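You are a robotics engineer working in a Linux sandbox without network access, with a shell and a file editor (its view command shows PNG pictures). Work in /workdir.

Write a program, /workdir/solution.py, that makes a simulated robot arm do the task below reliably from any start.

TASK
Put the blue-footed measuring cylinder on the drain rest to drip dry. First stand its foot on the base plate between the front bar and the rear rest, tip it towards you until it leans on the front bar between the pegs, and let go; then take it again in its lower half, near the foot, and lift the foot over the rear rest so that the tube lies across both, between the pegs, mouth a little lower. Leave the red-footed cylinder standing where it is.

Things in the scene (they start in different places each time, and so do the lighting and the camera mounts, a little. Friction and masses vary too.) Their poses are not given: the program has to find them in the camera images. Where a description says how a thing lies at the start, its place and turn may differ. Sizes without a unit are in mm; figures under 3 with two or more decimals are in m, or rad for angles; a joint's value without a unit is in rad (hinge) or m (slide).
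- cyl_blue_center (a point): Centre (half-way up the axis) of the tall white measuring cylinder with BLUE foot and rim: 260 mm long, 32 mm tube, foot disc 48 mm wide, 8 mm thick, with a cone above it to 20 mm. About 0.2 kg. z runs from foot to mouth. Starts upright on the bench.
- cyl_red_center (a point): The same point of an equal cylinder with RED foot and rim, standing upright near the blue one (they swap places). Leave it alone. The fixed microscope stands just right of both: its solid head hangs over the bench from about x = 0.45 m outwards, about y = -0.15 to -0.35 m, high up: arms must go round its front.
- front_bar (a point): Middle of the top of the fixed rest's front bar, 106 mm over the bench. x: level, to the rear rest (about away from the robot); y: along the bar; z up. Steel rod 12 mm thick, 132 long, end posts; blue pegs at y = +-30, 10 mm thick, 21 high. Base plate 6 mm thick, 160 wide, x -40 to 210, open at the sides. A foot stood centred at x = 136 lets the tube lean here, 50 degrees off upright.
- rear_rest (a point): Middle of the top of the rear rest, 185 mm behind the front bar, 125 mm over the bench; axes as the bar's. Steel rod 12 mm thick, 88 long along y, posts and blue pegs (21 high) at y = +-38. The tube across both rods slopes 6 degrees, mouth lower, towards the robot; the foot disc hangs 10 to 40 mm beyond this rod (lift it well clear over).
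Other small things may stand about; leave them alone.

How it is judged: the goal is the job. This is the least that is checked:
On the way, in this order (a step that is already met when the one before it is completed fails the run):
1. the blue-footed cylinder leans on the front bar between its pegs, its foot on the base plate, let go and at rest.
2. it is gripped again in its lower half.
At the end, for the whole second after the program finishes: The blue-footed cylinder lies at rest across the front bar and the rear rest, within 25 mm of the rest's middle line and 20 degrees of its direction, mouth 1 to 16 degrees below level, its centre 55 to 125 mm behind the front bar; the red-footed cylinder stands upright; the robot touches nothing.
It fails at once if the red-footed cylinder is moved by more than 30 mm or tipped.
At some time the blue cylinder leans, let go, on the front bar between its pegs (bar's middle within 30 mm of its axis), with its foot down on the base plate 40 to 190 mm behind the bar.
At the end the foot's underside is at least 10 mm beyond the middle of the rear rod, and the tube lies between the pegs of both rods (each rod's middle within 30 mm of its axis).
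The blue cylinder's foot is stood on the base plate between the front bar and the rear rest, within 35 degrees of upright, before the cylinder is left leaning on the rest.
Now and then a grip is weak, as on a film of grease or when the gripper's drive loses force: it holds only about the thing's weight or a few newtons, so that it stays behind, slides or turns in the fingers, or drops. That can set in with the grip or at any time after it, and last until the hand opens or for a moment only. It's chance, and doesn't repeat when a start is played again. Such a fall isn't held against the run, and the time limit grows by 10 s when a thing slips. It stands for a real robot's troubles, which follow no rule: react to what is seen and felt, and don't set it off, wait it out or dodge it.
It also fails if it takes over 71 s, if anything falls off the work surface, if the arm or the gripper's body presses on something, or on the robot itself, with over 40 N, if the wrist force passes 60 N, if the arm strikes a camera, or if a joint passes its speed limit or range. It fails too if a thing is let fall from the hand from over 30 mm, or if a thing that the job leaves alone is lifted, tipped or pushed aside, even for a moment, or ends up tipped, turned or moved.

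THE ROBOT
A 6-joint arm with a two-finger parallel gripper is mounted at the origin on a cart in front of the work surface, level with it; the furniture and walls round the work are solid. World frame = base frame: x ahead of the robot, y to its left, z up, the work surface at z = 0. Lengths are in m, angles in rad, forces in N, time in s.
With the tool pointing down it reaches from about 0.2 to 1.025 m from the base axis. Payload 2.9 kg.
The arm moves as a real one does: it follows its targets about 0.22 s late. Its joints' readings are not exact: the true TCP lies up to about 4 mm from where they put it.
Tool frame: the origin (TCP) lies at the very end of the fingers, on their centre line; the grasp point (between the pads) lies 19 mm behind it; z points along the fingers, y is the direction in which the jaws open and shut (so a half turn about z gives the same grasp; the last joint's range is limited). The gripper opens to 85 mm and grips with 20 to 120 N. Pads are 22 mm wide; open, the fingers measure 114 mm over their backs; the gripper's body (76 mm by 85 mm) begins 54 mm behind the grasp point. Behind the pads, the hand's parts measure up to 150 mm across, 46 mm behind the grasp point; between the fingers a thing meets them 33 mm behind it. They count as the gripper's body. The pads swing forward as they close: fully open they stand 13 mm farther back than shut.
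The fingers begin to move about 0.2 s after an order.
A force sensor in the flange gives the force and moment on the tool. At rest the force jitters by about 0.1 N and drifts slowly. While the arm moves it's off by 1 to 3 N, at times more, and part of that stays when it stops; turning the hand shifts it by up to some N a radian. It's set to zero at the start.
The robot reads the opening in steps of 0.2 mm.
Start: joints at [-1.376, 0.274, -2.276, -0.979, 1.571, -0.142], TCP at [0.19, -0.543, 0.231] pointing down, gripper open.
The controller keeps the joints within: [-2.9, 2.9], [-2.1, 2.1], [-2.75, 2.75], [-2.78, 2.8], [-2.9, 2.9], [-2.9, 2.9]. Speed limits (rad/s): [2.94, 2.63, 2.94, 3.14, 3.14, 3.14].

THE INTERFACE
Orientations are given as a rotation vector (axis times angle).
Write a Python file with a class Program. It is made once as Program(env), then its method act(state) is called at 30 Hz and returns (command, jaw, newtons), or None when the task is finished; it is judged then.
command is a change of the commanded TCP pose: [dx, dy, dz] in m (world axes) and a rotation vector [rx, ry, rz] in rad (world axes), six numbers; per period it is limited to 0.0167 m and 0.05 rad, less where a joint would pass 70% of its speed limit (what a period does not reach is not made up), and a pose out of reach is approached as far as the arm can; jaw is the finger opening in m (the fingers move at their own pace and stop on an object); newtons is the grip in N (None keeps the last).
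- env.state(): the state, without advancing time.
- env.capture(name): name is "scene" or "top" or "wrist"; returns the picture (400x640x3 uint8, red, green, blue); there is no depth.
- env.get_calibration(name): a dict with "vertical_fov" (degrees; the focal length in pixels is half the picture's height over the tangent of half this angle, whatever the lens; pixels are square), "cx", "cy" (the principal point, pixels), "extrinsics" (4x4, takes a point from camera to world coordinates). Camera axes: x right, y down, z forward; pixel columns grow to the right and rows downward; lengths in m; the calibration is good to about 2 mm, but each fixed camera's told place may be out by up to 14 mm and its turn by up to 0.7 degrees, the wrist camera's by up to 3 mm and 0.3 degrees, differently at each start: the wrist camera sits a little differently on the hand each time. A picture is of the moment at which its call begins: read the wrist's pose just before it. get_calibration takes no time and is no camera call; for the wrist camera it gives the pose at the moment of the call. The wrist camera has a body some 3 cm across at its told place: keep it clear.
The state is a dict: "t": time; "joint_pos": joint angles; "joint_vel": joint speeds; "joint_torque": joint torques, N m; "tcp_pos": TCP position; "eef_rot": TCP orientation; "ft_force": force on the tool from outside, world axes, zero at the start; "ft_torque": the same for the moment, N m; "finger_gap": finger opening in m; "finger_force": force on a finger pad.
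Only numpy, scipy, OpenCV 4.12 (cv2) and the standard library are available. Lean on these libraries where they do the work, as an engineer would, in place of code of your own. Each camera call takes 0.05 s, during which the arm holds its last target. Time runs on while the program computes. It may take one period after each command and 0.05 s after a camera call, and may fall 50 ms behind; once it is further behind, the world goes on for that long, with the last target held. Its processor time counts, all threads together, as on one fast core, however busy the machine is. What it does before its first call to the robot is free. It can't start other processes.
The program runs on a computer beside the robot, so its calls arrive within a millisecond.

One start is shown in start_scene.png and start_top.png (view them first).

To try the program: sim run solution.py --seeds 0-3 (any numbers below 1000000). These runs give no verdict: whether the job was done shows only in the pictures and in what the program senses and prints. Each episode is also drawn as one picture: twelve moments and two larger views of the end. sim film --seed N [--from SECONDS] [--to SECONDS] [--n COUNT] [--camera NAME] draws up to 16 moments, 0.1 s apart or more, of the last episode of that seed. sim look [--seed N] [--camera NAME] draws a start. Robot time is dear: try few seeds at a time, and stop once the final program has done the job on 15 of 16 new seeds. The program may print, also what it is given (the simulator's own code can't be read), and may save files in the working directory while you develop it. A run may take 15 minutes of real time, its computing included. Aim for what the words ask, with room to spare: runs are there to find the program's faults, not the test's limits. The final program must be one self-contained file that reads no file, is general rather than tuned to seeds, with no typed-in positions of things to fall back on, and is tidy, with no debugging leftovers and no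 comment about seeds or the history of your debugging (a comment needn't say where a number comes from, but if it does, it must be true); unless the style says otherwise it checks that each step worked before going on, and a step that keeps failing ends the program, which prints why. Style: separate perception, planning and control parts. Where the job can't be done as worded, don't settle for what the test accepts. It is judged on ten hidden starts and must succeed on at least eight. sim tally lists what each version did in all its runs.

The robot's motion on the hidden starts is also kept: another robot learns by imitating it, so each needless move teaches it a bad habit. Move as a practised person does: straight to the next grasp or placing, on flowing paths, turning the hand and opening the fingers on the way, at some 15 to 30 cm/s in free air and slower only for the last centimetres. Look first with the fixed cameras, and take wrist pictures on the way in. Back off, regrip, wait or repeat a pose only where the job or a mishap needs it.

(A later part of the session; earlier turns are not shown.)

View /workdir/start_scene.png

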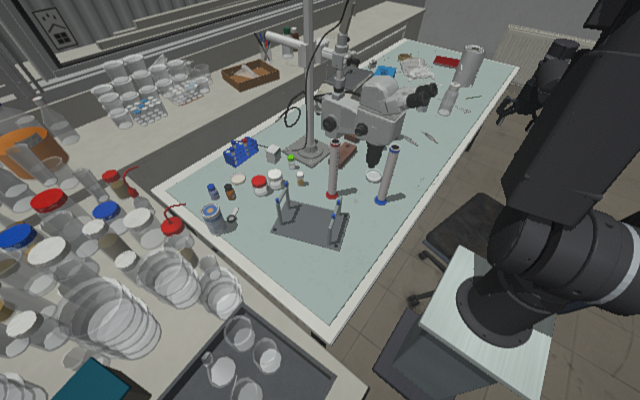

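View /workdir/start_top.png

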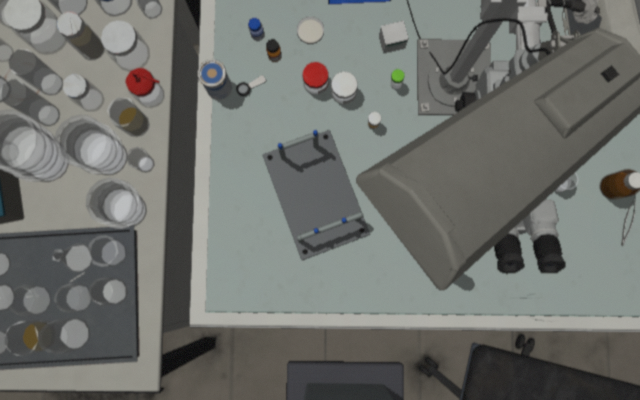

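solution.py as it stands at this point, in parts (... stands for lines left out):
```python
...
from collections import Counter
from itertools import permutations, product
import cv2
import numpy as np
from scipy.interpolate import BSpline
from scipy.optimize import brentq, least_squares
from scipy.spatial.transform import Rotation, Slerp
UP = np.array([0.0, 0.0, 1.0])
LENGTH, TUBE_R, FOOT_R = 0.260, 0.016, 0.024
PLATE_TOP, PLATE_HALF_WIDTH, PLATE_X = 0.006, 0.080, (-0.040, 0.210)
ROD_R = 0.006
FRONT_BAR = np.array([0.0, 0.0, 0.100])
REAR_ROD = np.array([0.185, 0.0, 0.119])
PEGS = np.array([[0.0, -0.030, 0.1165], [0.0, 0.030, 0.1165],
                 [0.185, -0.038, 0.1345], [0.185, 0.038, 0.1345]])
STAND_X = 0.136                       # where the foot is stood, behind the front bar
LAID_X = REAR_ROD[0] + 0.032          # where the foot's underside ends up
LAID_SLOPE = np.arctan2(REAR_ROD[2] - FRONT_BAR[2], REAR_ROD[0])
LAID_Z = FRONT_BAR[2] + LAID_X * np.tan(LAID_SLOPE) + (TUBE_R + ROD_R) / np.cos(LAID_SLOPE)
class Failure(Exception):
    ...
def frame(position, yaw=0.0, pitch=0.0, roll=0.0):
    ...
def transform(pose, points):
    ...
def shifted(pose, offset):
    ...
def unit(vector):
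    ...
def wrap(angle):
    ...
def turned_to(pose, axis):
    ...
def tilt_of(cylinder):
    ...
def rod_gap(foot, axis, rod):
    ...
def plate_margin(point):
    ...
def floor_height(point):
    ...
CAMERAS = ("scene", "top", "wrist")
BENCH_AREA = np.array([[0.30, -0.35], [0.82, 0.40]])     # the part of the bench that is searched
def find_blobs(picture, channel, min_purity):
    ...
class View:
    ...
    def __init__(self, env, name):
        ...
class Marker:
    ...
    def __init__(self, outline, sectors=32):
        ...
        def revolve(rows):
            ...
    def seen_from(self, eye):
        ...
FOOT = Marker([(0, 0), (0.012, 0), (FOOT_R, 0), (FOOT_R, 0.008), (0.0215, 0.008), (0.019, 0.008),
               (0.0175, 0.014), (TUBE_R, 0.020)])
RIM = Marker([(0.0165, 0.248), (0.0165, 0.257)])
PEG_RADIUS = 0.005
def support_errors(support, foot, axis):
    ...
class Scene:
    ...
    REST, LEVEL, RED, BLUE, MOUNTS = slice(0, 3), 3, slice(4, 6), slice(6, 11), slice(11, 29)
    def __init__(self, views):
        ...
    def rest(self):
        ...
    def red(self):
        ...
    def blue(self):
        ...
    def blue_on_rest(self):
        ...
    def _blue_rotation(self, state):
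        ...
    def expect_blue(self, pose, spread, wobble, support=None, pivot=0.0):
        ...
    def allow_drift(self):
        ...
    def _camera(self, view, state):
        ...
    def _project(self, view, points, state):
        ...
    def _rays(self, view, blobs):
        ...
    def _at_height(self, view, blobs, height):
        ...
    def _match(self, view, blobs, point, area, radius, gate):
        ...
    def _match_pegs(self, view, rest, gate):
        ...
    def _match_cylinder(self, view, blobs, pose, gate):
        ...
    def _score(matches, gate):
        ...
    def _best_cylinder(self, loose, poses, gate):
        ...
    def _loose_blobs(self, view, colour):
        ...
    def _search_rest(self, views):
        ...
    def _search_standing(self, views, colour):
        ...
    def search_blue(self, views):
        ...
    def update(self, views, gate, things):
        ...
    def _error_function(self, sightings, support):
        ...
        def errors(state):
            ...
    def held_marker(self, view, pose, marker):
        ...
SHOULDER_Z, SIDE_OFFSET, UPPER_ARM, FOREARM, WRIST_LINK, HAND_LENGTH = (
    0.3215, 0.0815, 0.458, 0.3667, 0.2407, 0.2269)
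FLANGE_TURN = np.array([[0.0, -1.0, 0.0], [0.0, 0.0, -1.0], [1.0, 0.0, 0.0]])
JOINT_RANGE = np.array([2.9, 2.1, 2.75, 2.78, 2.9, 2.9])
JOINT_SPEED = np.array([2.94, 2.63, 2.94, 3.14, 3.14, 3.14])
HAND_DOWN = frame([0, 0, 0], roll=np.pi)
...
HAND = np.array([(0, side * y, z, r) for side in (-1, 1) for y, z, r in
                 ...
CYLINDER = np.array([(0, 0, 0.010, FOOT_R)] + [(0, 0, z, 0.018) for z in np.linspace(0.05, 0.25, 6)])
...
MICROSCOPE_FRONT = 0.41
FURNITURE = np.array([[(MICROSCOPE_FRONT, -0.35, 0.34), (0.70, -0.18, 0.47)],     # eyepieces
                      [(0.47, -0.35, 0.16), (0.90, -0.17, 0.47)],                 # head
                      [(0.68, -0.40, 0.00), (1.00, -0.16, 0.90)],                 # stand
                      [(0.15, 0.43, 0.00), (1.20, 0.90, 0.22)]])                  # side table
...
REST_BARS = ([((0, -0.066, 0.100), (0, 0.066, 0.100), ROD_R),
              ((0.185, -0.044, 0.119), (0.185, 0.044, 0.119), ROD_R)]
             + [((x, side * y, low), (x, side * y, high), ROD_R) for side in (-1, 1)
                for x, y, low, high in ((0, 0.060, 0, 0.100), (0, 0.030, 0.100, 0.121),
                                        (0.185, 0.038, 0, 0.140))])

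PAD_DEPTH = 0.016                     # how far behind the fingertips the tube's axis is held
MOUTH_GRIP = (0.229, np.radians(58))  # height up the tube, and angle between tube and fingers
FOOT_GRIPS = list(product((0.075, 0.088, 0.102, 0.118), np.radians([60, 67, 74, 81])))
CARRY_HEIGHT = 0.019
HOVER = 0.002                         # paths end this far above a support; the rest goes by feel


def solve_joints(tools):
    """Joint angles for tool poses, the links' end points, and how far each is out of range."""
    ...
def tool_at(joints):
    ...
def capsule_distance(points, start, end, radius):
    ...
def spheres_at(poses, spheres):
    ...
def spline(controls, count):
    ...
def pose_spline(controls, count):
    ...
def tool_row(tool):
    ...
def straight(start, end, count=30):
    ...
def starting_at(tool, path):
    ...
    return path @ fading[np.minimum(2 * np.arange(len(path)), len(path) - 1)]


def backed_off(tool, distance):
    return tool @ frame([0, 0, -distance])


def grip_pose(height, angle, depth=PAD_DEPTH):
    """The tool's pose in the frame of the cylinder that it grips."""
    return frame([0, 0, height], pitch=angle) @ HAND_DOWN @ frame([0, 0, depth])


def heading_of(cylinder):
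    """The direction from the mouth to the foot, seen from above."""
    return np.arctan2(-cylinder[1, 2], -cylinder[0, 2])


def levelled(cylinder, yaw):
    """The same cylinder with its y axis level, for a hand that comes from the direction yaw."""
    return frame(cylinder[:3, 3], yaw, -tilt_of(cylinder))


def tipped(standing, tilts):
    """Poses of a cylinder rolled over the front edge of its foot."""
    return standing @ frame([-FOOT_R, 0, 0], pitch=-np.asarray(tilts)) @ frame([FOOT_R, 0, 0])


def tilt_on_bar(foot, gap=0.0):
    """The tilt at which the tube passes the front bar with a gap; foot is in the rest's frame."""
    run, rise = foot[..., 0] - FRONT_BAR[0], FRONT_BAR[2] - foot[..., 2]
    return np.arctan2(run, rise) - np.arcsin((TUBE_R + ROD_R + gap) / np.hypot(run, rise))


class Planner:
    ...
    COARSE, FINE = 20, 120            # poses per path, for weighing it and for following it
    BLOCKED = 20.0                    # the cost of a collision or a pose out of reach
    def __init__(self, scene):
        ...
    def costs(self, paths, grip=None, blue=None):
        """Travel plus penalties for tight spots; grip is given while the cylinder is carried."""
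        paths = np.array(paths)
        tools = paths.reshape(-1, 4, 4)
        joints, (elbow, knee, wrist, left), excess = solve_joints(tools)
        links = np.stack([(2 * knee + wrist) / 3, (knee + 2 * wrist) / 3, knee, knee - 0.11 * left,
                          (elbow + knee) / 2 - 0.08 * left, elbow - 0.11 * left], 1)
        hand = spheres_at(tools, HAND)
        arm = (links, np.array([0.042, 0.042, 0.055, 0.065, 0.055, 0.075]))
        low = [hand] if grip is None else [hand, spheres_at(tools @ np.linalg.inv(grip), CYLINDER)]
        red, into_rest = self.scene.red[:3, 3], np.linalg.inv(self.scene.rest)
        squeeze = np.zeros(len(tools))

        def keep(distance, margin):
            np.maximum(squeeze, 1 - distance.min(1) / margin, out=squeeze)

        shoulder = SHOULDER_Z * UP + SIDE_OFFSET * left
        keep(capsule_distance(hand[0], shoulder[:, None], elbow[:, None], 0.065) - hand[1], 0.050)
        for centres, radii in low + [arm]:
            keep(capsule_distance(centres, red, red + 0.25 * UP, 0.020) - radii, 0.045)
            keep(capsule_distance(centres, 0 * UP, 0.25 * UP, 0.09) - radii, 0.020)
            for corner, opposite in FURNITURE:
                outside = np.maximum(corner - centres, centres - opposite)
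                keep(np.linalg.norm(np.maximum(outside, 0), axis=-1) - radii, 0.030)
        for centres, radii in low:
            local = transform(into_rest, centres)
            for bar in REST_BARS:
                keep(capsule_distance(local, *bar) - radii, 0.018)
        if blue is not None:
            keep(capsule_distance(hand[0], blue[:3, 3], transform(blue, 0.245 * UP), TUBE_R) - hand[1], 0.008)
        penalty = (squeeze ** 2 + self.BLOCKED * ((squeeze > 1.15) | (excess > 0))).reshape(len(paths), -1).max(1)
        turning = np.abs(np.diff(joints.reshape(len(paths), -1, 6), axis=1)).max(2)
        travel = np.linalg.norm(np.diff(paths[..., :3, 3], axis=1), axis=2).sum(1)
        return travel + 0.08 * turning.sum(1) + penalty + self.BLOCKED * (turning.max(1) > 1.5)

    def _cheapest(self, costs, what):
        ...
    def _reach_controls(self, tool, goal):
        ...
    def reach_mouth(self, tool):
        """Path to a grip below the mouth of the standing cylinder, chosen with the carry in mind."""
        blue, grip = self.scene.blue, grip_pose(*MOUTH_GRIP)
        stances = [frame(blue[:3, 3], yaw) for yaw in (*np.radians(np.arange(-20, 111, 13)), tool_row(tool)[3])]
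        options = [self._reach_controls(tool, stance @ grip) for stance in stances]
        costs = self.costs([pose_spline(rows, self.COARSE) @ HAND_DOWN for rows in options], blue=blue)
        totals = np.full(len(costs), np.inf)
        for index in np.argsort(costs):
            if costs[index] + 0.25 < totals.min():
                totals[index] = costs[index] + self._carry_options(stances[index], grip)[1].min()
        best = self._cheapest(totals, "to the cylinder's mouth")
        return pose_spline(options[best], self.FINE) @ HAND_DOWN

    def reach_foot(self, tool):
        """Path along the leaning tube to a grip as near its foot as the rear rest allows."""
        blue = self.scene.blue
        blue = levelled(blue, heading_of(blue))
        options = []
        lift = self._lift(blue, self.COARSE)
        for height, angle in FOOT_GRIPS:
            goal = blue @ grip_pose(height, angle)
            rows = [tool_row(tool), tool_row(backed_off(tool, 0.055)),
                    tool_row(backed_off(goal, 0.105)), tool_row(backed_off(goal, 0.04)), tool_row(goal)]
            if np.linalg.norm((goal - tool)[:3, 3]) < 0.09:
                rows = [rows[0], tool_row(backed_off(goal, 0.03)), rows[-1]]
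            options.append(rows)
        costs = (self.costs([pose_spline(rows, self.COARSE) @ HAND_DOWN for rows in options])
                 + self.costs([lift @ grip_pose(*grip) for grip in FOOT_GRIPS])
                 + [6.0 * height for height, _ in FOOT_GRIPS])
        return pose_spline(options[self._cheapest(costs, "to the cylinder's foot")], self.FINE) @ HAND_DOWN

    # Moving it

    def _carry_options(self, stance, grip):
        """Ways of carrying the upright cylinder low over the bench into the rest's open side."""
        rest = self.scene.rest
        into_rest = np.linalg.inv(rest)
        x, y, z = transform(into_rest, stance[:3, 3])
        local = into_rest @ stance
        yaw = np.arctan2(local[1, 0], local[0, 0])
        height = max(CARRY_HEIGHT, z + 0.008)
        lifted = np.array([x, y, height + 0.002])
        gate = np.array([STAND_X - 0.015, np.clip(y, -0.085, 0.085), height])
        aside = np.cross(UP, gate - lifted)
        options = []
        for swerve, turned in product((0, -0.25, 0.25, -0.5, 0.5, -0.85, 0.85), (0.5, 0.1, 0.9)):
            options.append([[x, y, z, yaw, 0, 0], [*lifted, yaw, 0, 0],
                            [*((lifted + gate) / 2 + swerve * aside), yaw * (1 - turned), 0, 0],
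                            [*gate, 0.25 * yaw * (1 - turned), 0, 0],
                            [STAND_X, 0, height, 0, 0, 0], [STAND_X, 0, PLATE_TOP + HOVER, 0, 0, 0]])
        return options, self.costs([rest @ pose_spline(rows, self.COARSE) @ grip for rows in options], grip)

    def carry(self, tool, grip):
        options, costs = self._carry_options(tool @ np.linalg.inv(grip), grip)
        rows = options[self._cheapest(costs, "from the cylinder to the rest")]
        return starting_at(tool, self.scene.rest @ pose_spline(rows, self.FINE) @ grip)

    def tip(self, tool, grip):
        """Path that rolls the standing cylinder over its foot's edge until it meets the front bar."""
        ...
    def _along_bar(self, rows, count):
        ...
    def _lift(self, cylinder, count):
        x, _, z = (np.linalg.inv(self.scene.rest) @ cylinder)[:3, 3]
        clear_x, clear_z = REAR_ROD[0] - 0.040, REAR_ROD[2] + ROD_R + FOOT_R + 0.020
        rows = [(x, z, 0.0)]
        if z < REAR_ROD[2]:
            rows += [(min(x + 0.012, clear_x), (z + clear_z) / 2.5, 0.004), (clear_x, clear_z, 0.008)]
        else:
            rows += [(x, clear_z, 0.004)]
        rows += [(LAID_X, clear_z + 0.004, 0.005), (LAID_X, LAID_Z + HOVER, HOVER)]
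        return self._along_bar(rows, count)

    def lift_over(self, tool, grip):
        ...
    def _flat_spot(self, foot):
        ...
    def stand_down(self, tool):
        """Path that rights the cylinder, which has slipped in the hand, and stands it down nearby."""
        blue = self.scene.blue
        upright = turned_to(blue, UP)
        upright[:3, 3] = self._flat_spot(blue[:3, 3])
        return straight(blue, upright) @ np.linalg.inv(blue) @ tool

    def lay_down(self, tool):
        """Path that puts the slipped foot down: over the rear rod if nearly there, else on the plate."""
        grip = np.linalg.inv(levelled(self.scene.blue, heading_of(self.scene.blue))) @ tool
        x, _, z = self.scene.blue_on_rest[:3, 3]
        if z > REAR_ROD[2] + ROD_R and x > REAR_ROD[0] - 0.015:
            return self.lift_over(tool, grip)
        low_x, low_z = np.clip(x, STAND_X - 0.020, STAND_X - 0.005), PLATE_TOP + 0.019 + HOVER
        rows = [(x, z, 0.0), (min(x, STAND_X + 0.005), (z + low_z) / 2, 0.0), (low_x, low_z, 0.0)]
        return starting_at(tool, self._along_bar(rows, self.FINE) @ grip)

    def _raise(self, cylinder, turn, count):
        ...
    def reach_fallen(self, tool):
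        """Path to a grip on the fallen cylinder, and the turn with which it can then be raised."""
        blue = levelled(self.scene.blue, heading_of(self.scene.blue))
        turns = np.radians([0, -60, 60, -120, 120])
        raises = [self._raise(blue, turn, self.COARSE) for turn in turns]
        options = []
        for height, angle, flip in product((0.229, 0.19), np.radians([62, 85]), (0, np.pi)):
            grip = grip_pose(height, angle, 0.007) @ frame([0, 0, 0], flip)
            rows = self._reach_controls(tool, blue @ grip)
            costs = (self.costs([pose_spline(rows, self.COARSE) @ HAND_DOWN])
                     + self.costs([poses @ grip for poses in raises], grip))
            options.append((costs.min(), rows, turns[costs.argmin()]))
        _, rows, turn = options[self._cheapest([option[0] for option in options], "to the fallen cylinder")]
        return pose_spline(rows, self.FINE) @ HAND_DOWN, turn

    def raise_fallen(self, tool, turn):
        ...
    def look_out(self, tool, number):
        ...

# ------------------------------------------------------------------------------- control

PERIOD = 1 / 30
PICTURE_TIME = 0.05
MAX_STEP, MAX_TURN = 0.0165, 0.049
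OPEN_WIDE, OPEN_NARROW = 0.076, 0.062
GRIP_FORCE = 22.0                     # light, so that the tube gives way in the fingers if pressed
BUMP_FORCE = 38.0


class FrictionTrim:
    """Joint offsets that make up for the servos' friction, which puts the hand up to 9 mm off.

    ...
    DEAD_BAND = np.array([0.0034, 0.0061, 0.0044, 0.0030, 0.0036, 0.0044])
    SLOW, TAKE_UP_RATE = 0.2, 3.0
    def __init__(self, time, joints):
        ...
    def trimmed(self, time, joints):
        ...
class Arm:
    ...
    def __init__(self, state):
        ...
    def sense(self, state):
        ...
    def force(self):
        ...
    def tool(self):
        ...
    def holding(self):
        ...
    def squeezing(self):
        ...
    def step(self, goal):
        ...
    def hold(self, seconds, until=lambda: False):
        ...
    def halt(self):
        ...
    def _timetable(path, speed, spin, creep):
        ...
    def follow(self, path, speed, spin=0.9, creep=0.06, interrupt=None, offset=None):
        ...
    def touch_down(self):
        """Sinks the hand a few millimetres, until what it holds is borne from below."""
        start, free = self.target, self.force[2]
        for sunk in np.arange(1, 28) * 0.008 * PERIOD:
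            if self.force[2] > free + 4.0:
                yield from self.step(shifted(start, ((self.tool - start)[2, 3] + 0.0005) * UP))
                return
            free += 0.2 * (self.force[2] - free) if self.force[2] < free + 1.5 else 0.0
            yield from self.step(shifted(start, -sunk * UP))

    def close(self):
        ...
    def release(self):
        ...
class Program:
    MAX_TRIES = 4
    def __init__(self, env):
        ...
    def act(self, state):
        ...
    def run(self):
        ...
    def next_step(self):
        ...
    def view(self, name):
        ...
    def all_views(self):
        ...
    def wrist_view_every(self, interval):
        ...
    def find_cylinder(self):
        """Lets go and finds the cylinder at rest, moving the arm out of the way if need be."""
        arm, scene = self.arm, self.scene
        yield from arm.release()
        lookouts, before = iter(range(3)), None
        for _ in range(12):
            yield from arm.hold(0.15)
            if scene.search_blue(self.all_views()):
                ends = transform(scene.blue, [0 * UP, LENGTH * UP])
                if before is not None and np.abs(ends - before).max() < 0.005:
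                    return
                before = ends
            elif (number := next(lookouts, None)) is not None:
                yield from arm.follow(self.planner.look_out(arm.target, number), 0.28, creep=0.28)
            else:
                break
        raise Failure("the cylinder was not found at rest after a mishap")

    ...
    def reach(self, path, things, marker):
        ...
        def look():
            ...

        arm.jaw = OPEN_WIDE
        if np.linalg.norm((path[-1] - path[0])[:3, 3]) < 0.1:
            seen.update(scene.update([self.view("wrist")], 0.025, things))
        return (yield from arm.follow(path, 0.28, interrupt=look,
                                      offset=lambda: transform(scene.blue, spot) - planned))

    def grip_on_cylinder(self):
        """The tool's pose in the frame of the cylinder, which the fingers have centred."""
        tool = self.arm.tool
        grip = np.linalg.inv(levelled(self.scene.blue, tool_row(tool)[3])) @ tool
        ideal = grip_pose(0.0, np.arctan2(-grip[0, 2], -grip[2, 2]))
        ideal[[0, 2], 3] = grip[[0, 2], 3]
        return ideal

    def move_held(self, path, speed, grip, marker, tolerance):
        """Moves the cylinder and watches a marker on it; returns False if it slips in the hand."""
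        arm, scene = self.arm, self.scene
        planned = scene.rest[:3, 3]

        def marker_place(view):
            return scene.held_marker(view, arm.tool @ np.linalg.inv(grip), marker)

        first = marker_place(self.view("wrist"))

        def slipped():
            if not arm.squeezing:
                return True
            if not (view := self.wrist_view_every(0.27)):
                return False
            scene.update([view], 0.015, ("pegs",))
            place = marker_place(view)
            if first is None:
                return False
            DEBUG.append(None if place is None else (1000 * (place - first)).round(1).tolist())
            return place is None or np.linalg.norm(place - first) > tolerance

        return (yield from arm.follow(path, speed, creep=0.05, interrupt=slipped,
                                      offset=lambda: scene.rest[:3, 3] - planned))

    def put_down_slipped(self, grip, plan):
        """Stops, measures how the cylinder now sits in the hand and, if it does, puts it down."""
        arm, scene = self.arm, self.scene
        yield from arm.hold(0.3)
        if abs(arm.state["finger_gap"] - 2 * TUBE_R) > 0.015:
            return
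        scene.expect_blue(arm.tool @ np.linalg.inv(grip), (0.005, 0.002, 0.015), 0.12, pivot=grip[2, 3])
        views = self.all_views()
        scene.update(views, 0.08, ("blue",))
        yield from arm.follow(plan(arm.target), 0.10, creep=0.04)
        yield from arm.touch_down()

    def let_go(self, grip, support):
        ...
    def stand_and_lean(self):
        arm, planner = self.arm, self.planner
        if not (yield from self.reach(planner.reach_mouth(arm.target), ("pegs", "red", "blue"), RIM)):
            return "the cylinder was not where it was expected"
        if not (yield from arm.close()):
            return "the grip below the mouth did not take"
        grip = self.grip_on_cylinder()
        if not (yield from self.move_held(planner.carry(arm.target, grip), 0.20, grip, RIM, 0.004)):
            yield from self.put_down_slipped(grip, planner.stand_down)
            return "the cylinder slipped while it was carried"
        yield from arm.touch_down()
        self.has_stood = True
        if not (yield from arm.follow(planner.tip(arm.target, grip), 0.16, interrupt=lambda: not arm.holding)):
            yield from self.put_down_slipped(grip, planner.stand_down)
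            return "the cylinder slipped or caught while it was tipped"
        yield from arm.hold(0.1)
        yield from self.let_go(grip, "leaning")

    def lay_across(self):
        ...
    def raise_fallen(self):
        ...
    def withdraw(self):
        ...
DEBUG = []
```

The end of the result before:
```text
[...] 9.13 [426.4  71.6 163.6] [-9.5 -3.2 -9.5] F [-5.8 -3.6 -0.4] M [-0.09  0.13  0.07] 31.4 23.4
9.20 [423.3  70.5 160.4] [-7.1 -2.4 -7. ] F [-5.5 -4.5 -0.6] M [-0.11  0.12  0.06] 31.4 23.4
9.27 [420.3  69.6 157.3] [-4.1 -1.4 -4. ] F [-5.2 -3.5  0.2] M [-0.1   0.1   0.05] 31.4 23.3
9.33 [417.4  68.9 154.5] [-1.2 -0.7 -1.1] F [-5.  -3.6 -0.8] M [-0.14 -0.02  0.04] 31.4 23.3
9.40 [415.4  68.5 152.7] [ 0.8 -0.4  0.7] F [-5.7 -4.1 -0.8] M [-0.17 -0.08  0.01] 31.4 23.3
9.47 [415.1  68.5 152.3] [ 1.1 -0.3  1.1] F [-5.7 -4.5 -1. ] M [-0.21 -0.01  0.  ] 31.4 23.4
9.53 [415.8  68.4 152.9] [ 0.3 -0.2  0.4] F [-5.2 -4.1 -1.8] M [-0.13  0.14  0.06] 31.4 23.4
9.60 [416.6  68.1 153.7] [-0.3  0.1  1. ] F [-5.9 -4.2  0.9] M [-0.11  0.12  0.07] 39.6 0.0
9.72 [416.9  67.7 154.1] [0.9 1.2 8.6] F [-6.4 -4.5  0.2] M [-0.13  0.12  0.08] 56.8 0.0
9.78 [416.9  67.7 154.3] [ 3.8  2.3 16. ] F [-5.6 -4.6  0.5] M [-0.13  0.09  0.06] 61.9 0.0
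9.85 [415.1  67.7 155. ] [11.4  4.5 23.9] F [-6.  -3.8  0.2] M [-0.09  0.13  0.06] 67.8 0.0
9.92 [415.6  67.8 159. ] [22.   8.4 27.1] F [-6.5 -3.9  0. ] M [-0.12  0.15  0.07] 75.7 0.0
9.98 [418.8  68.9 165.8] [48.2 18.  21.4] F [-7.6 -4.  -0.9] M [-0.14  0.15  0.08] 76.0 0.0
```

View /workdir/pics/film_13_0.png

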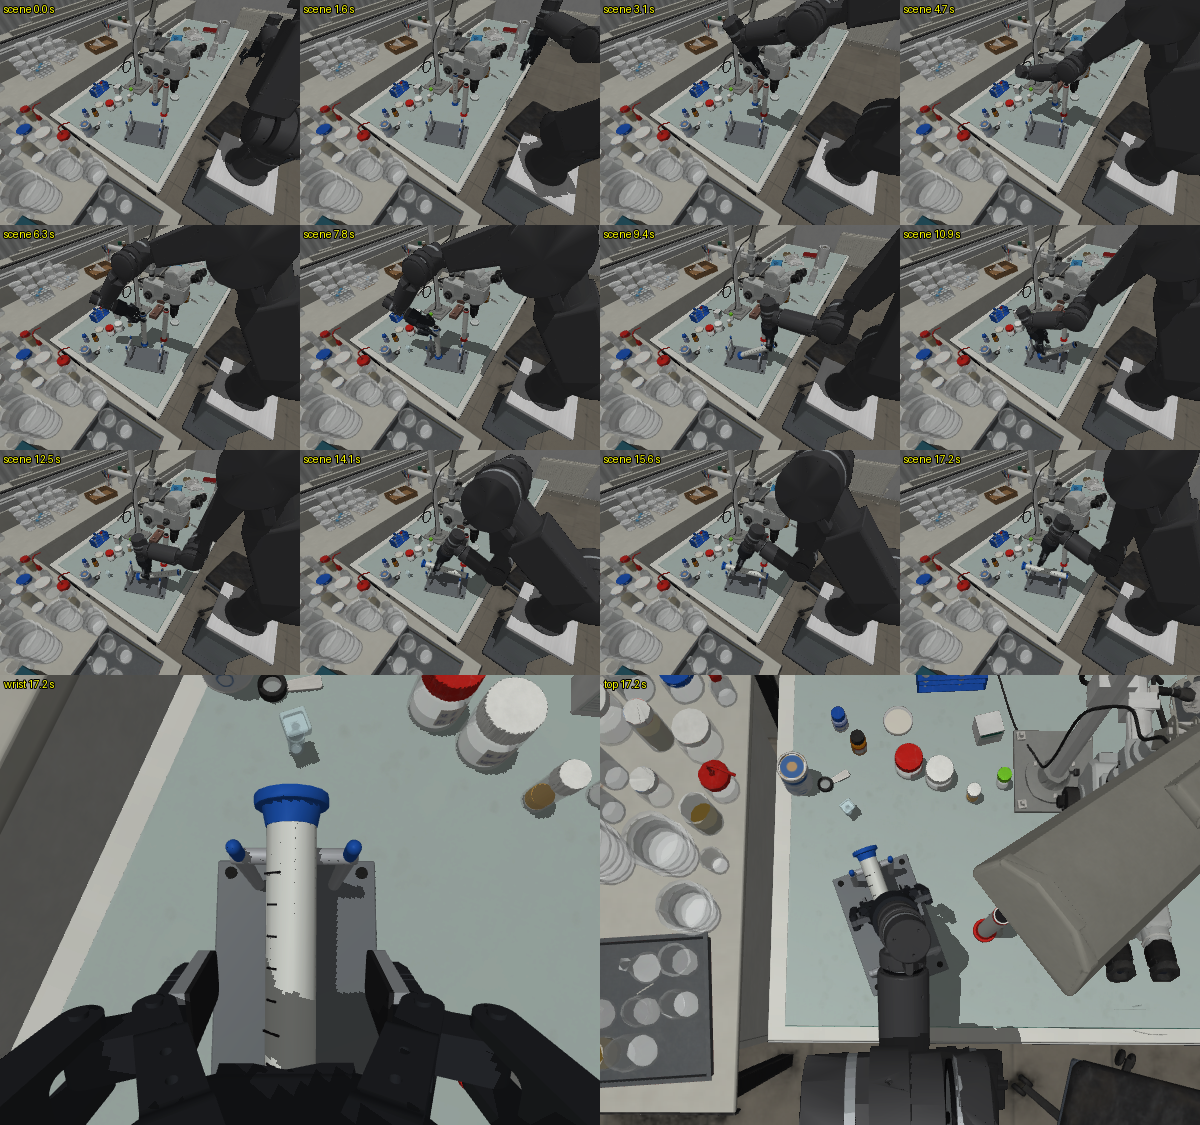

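```bash
cd /workdir; python3 - <<'E'
s=open('solution.py').read()
def rep(a,b):
    global s
    assert s.count(a)==1,a
    s=s.replace(a,b)
def between(a,b,new):
    global s
    i=s.index(a);j=s.index(b,i) if b else len(s);s=s[:i]+new+s[j:]
between("    def _carry_options","    def carry(",'''    def _carry_options(self, stance, grip):
        """Ways of carrying the upright cylinder into the rest's open side, low ones preferred."""
        rest = self.scene.rest
        local = np.linalg.inv(rest) @ stance
        (x, y, z), yaw = local[:3, 3], np.arctan2(local[1, 0], local[0, 0])
        start, gate = np.array([x, y]), np.array([STAND_X - 0.015, np.clip(y, -0.085, 0.085)])
        aside = (gate - start)[::-1] * [-1, 1]
        styles = [*product([CARRY_HEIGHT], (0, -0.25, 0.25, -0.5, 0.5), (0.5, 0.1, 0.9)),
                  *product([0.075, 0.180], (0, -0.35, 0.35, 0.7), (0.2, 0.7))]
        options = []
        for height, swerve, turned in styles:
            height = max(height, z + 0.008)
            options.append([[x, y, z, yaw, 0, 0], [x, y, height + 0.002, yaw, 0, 0],
                            [*((start + gate) / 2 + swerve * aside), height, yaw * (1 - turned), 0, 0],
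                            [*gate, height, 0.25 * yaw * (1 - turned), 0, 0],
                            [STAND_X, 0, (height + CARRY_HEIGHT) / 2, 0, 0, 0],
                            [STAND_X, 0, PLATE_TOP + HOVER, 0, 0, 0]])
        costs = self.costs([rest @ pose_spline(rows, self.COARSE) @ grip for rows in options], grip)
        return options, costs + [2.0 * style[0] for style in styles]

''')
rep("np.arange(-20, 111, 13)","np.arange(-20, 141, 16)")
rep("(squeeze ** 2 + self.BLOCKED","(2.0 * squeeze ** 2 + self.BLOCKED")
rep("FOOT_GRIPS = list(product((0.075, 0.088, 0.102, 0.118), np.radians([60, 67, 74, 81])))",
"FOOT_GRIPS = list(product((0.075, 0.090, 0.112), np.radians([62, 70, 78]), np.radians([0, 20])))")
rep('''def grip_pose(height, angle, depth=PAD_DEPTH):
    """The tool's pose in the frame of the cylinder that it grips."""
    return frame([0, 0, height], pitch=angle)''','''def grip_pose(height, angle, bank=0.0, depth=PAD_DEPTH):
    """The tool's pose in the frame of the cylinder that it grips; bank turns it round the tube."""
    return frame([0, 0, height], bank, angle)''')
rep("grip_pose(height, angle, 0.007)","grip_pose(height, angle, depth=0.007)")
rep('''        for height, angle in FOOT_GRIPS:
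            goal = blue @ grip_pose(height, angle)
''','''        grips = [grip_pose(*style) for style in FOOT_GRIPS]
        for goal in blue @ grips:
''')
rep('''                 + self.costs([lift @ grip_pose(*grip) for grip in FOOT_GRIPS])
                 + [6.0 * height for height, _ in FOOT_GRIPS])''','''                 + self.costs([lift @ grip for grip in grips])
                 + [6.0 * height + 0.5 * bank for height, _, bank in FOOT_GRIPS])''')
between("    def grip_on_cylinder","    def move_held",'''    def grip_on_cylinder(self):
        """The tool's pose in the frame of the cylinder, which the fingers have centred."""
        tool = self.arm.tool
        held = np.linalg.inv(tool) @ self.scene.blue
        held = turned_to(held, held[:3, 2] * [1, 0, 1])
        held[1, 3] = 0.0
        blue = tool @ held
        yaw = tool_row(tool)[3] if self.scene.support == "standing" else heading_of(blue)
        return np.linalg.inv(facing(blue, yaw)) @ tool

''')
between("def heading_of","def tipped",'''def heading_of(cylinder):
    """The direction from the mouth to the foot, seen from above."""
    return np.arctan2(-cylinder[1, 2], -cylinder[0, 2])


def facing(cylinder, yaw):
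    """The same cylinder, turned about its axis until its y lies square to the direction yaw."""
    return turned_to(frame(cylinder[:3, 3], yaw, -tilt_of(cylinder)), cylinder[:3, 2])


def levelled(cylinder):
    """The same tilted cylinder with its y axis level."""
    return facing(cylinder, heading_of(cylinder))


''')
s=s.replace("levelled(self.scene.blue, heading_of(self.scene.blue))","levelled(self.scene.blue)")
rep('''        blue = self.scene.blue
        blue = levelled(blue, heading_of(blue))
''','''        blue = levelled(self.scene.blue)
''')
rep('''        yield from arm.touch_down()
        yield from self.let_go(grip, "across")''','''        yield from arm.hold(0.15)
        yield from self.let_go(grip, "across")''')
rep("[2, 3] + 0.0005)","[2, 3] + 0.0015)")
rep("GRIP_FORCE = 22.0","GRIP_FORCE = 20.0")
rep("(LAID_X, LAID_Z + HOVER, HOVER)]","(LAID_X, LAID_Z + HOVER / 2, HOVER / 2)]")
open('solution.py','w').write(s)
E
python3 -m dev.rand; python3 -c "
from dev.u import *
trace('3701',4.8,5.25)"
```

```text
[0.51 0.13 0.06] red [0.39 0.01] blue [ 0.71 -0.  ] yaw 1.05 [1.42 0.27 0.35 0.32 2.67] [0.103 0.208 0.054] 0.21
[0.46 0.25 0.73] red [0.48 0.  ] blue [ 0.64 -0.02] yaw 0.77 [1.35 1.51 1.44 0.34 0.31] [0.101 0.106 0.14 ] 0.44
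[0.52 0.12 0.19] red [ 0.57 -0.05] blue [ 0.47 -0.04] yaw 1.61 [1.38 1.11 0.36 0.32 0.32] [0.031 0.031 0.084] 0.12
[0.45 0.13 0.43] red [0.57 0.03] blue [ 0.47 -0.03] yaw 1.88 [1.56 1.25 0.35 0.35 0.31] [0.027 0.027 0.059] 0.11
[0.49 0.15 0.53] red [0.66 0.02] blue [ 0.57 -0.11] yaw 1.88 [1.22 1.02 0.35 0.34 0.31] [0.045 0.052 0.103] 0.16
[0.5  0.23 0.32] red [ 0.63 -0.05] blue [ 0.53 -0.12] yaw 1.88 [1.72 1.32 0.36 0.32 0.31] [0.024 0.024 0.219] 0.11
[0.48 0.24 0.55] red [0.59 0.04] blue [ 0.46 -0.04] yaw 1.61 [1.14 1.03 0.36 0.32 0.31] [0.049 0.029 0.138] 0.2
[0.44 0.19 0.41] red [ 0.58 -0.06] blue [ 0.7  -0.14] yaw 1.61 [1.8  2.71 0.35 0.34 0.34] [0.036 0.021 0.196] 0.18
[0.45 0.24 0.48] red [0.58 0.04] blue [ 0.58 -0.06] yaw 0.21 [3.67 1.77 0.35 0.34 0.31] [0.013 0.013 0.15 ] 0.1
[0.48 0.19 0.27] red [0.4  0.05] blue [ 0.7  -0.11] yaw 1.33 [1.32 0.57 0.35 0.32 1.64] [0.11  0.188 0.058] 0.1
[0.43 0.23 0.58] red [ 0.63 -0.01] blue [ 0.56 -0.08] yaw 2.16 [2.54 2.08 0.35 0.34 0.32] [0.011 0.011 0.218] 0.08
[0.47 0.18 0.17] red [ 0.64 -0.  ] blue [ 0.45 -0.14] yaw 1.61 [1.27 1.12 0.35 0.34 0.32] [0.11  0.043 0.115] 0.12
[0.47 0.12 0.07] red [ 0.56 -0.01] blue [ 0.44 -0.13] yaw 1.33 [1.21 1.5  0.35 0.35 0.34] [0.034 0.023 0.049] 0.08
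[0.5  0.19 0.4 ] red [0.39 0.01] blue [ 0.62 -0.12] yaw 1.33 [1.24 0.51 0.36 0.39 1.17] [0.1   0.162 0.105] 0.11
[0.53 0.14 0.21] red [ 0.4  -0.01] blue [ 0.57 -0.13] yaw 1.33 [1.3  0.68 0.36 0.64 2.89] [0.097 0.111 0.101] 0.06
[0.55 0.1  0.31] red [0.43 0.02] blue [ 0.55 -0.1 ] yaw 0.77 [1.21 0.38 0.49 0.43 2.32] [0.089 0.089 0.037] 0.22
[0.52 0.14 0.47] red [0.43 0.03] blue [ 0.58 -0.07] yaw 0.49 [1.3  0.35 0.37 0.34 1.03] [0.101 0.12  0.044] 0.22
[0.5  0.14 0.18] red [ 0.73 -0.11] blue [ 0.56 -0.14] yaw 1.61 [1.38 1.15 0.36 0.34 0.31] [0.077 0.042 0.191] 0.15
4.80 [ 574.5 -128.2  222.5] [-0.4  1.8  2.7] F [ 0.7  6.2 -3.1] M [ 0.23 -0.54  0.2 ] 31.4 24.3
4.83 [ 574.5 -128.2  222.6] [-0.3  3.1  5.1] F [ 0.6  6.  -3.4] M [ 0.3  -0.57  0.2 ] 31.4 24.2
4.87 [ 574.5 -128.2  222.5] [0.  5.3 7.6] F [ 1.   5.8 -3.7] M [ 0.32 -0.6   0.21] 31.4 24.2
4.90 [ 574.5 -128.2  222.6] [0.4 8.5 9.9] F [ 0.5  5.8 -3.3] M [ 0.32 -0.6   0.2 ] 31.4 24.2
4.93 [ 574.3 -128.1  222.5] [ 1.2 12.6 12.1] F [ 1.6  5.7 -2.4] M [ 0.19 -0.59  0.28] 31.4 24.4
4.97 [ 573.4 -128.   222.7] [ 2.7 17.4 13.9] F [ 1.1  4.2 -6.4] M [ 0.52 -0.85  0.24] 31.4 20.1
5.00 [ 572.4 -127.4  223.3] [ 4.5 22.6 14.8] F [-0.8  4.8 -5.8] M [ 0.7  -0.58  0.05] 31.4 18.7
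5.03 [ 571.8 -125.8  224.5] [ 7.3 37.1 16.5] F [-0.3  5.  -5.5] M [ 0.61 -0.66  0.09] 31.4 17.8
5.12 [ 573.3 -118.4  229.2] [ 6.6 36.3 12.5] F [ 0.2  6.1 -5.9] M [ 0.78 -0.64  0.02] 31.4 22.8
5.15 [ 574.9 -114.9  231.5] [ 5.9 39.3 10.7] F [ 0.5  5.7 -5.3] M [ 0.76 -0.68  0.07] 31.4 22.9
5.18 [ 576.4 -110.9  233.8] [ 5.3 41.9  8.8] F [ 0.2  5.2 -5.4] M [ 0.69 -0.68  0.12] 31.4 22.9
5.22 [ 577.6 -106.   236.1] [ 5.1 43.7  6.8] F [ 0.6  6.1 -6.6] M [ 0.7  -0.67  0.09] 31.4 22.9
5.25 [ 578.6 -100.4  238.3] [ 5.  44.6  4.7] F [-0.2  6.2 -7.1] M [ 0.69 -0.63  0.07] 31.4 22.9
```

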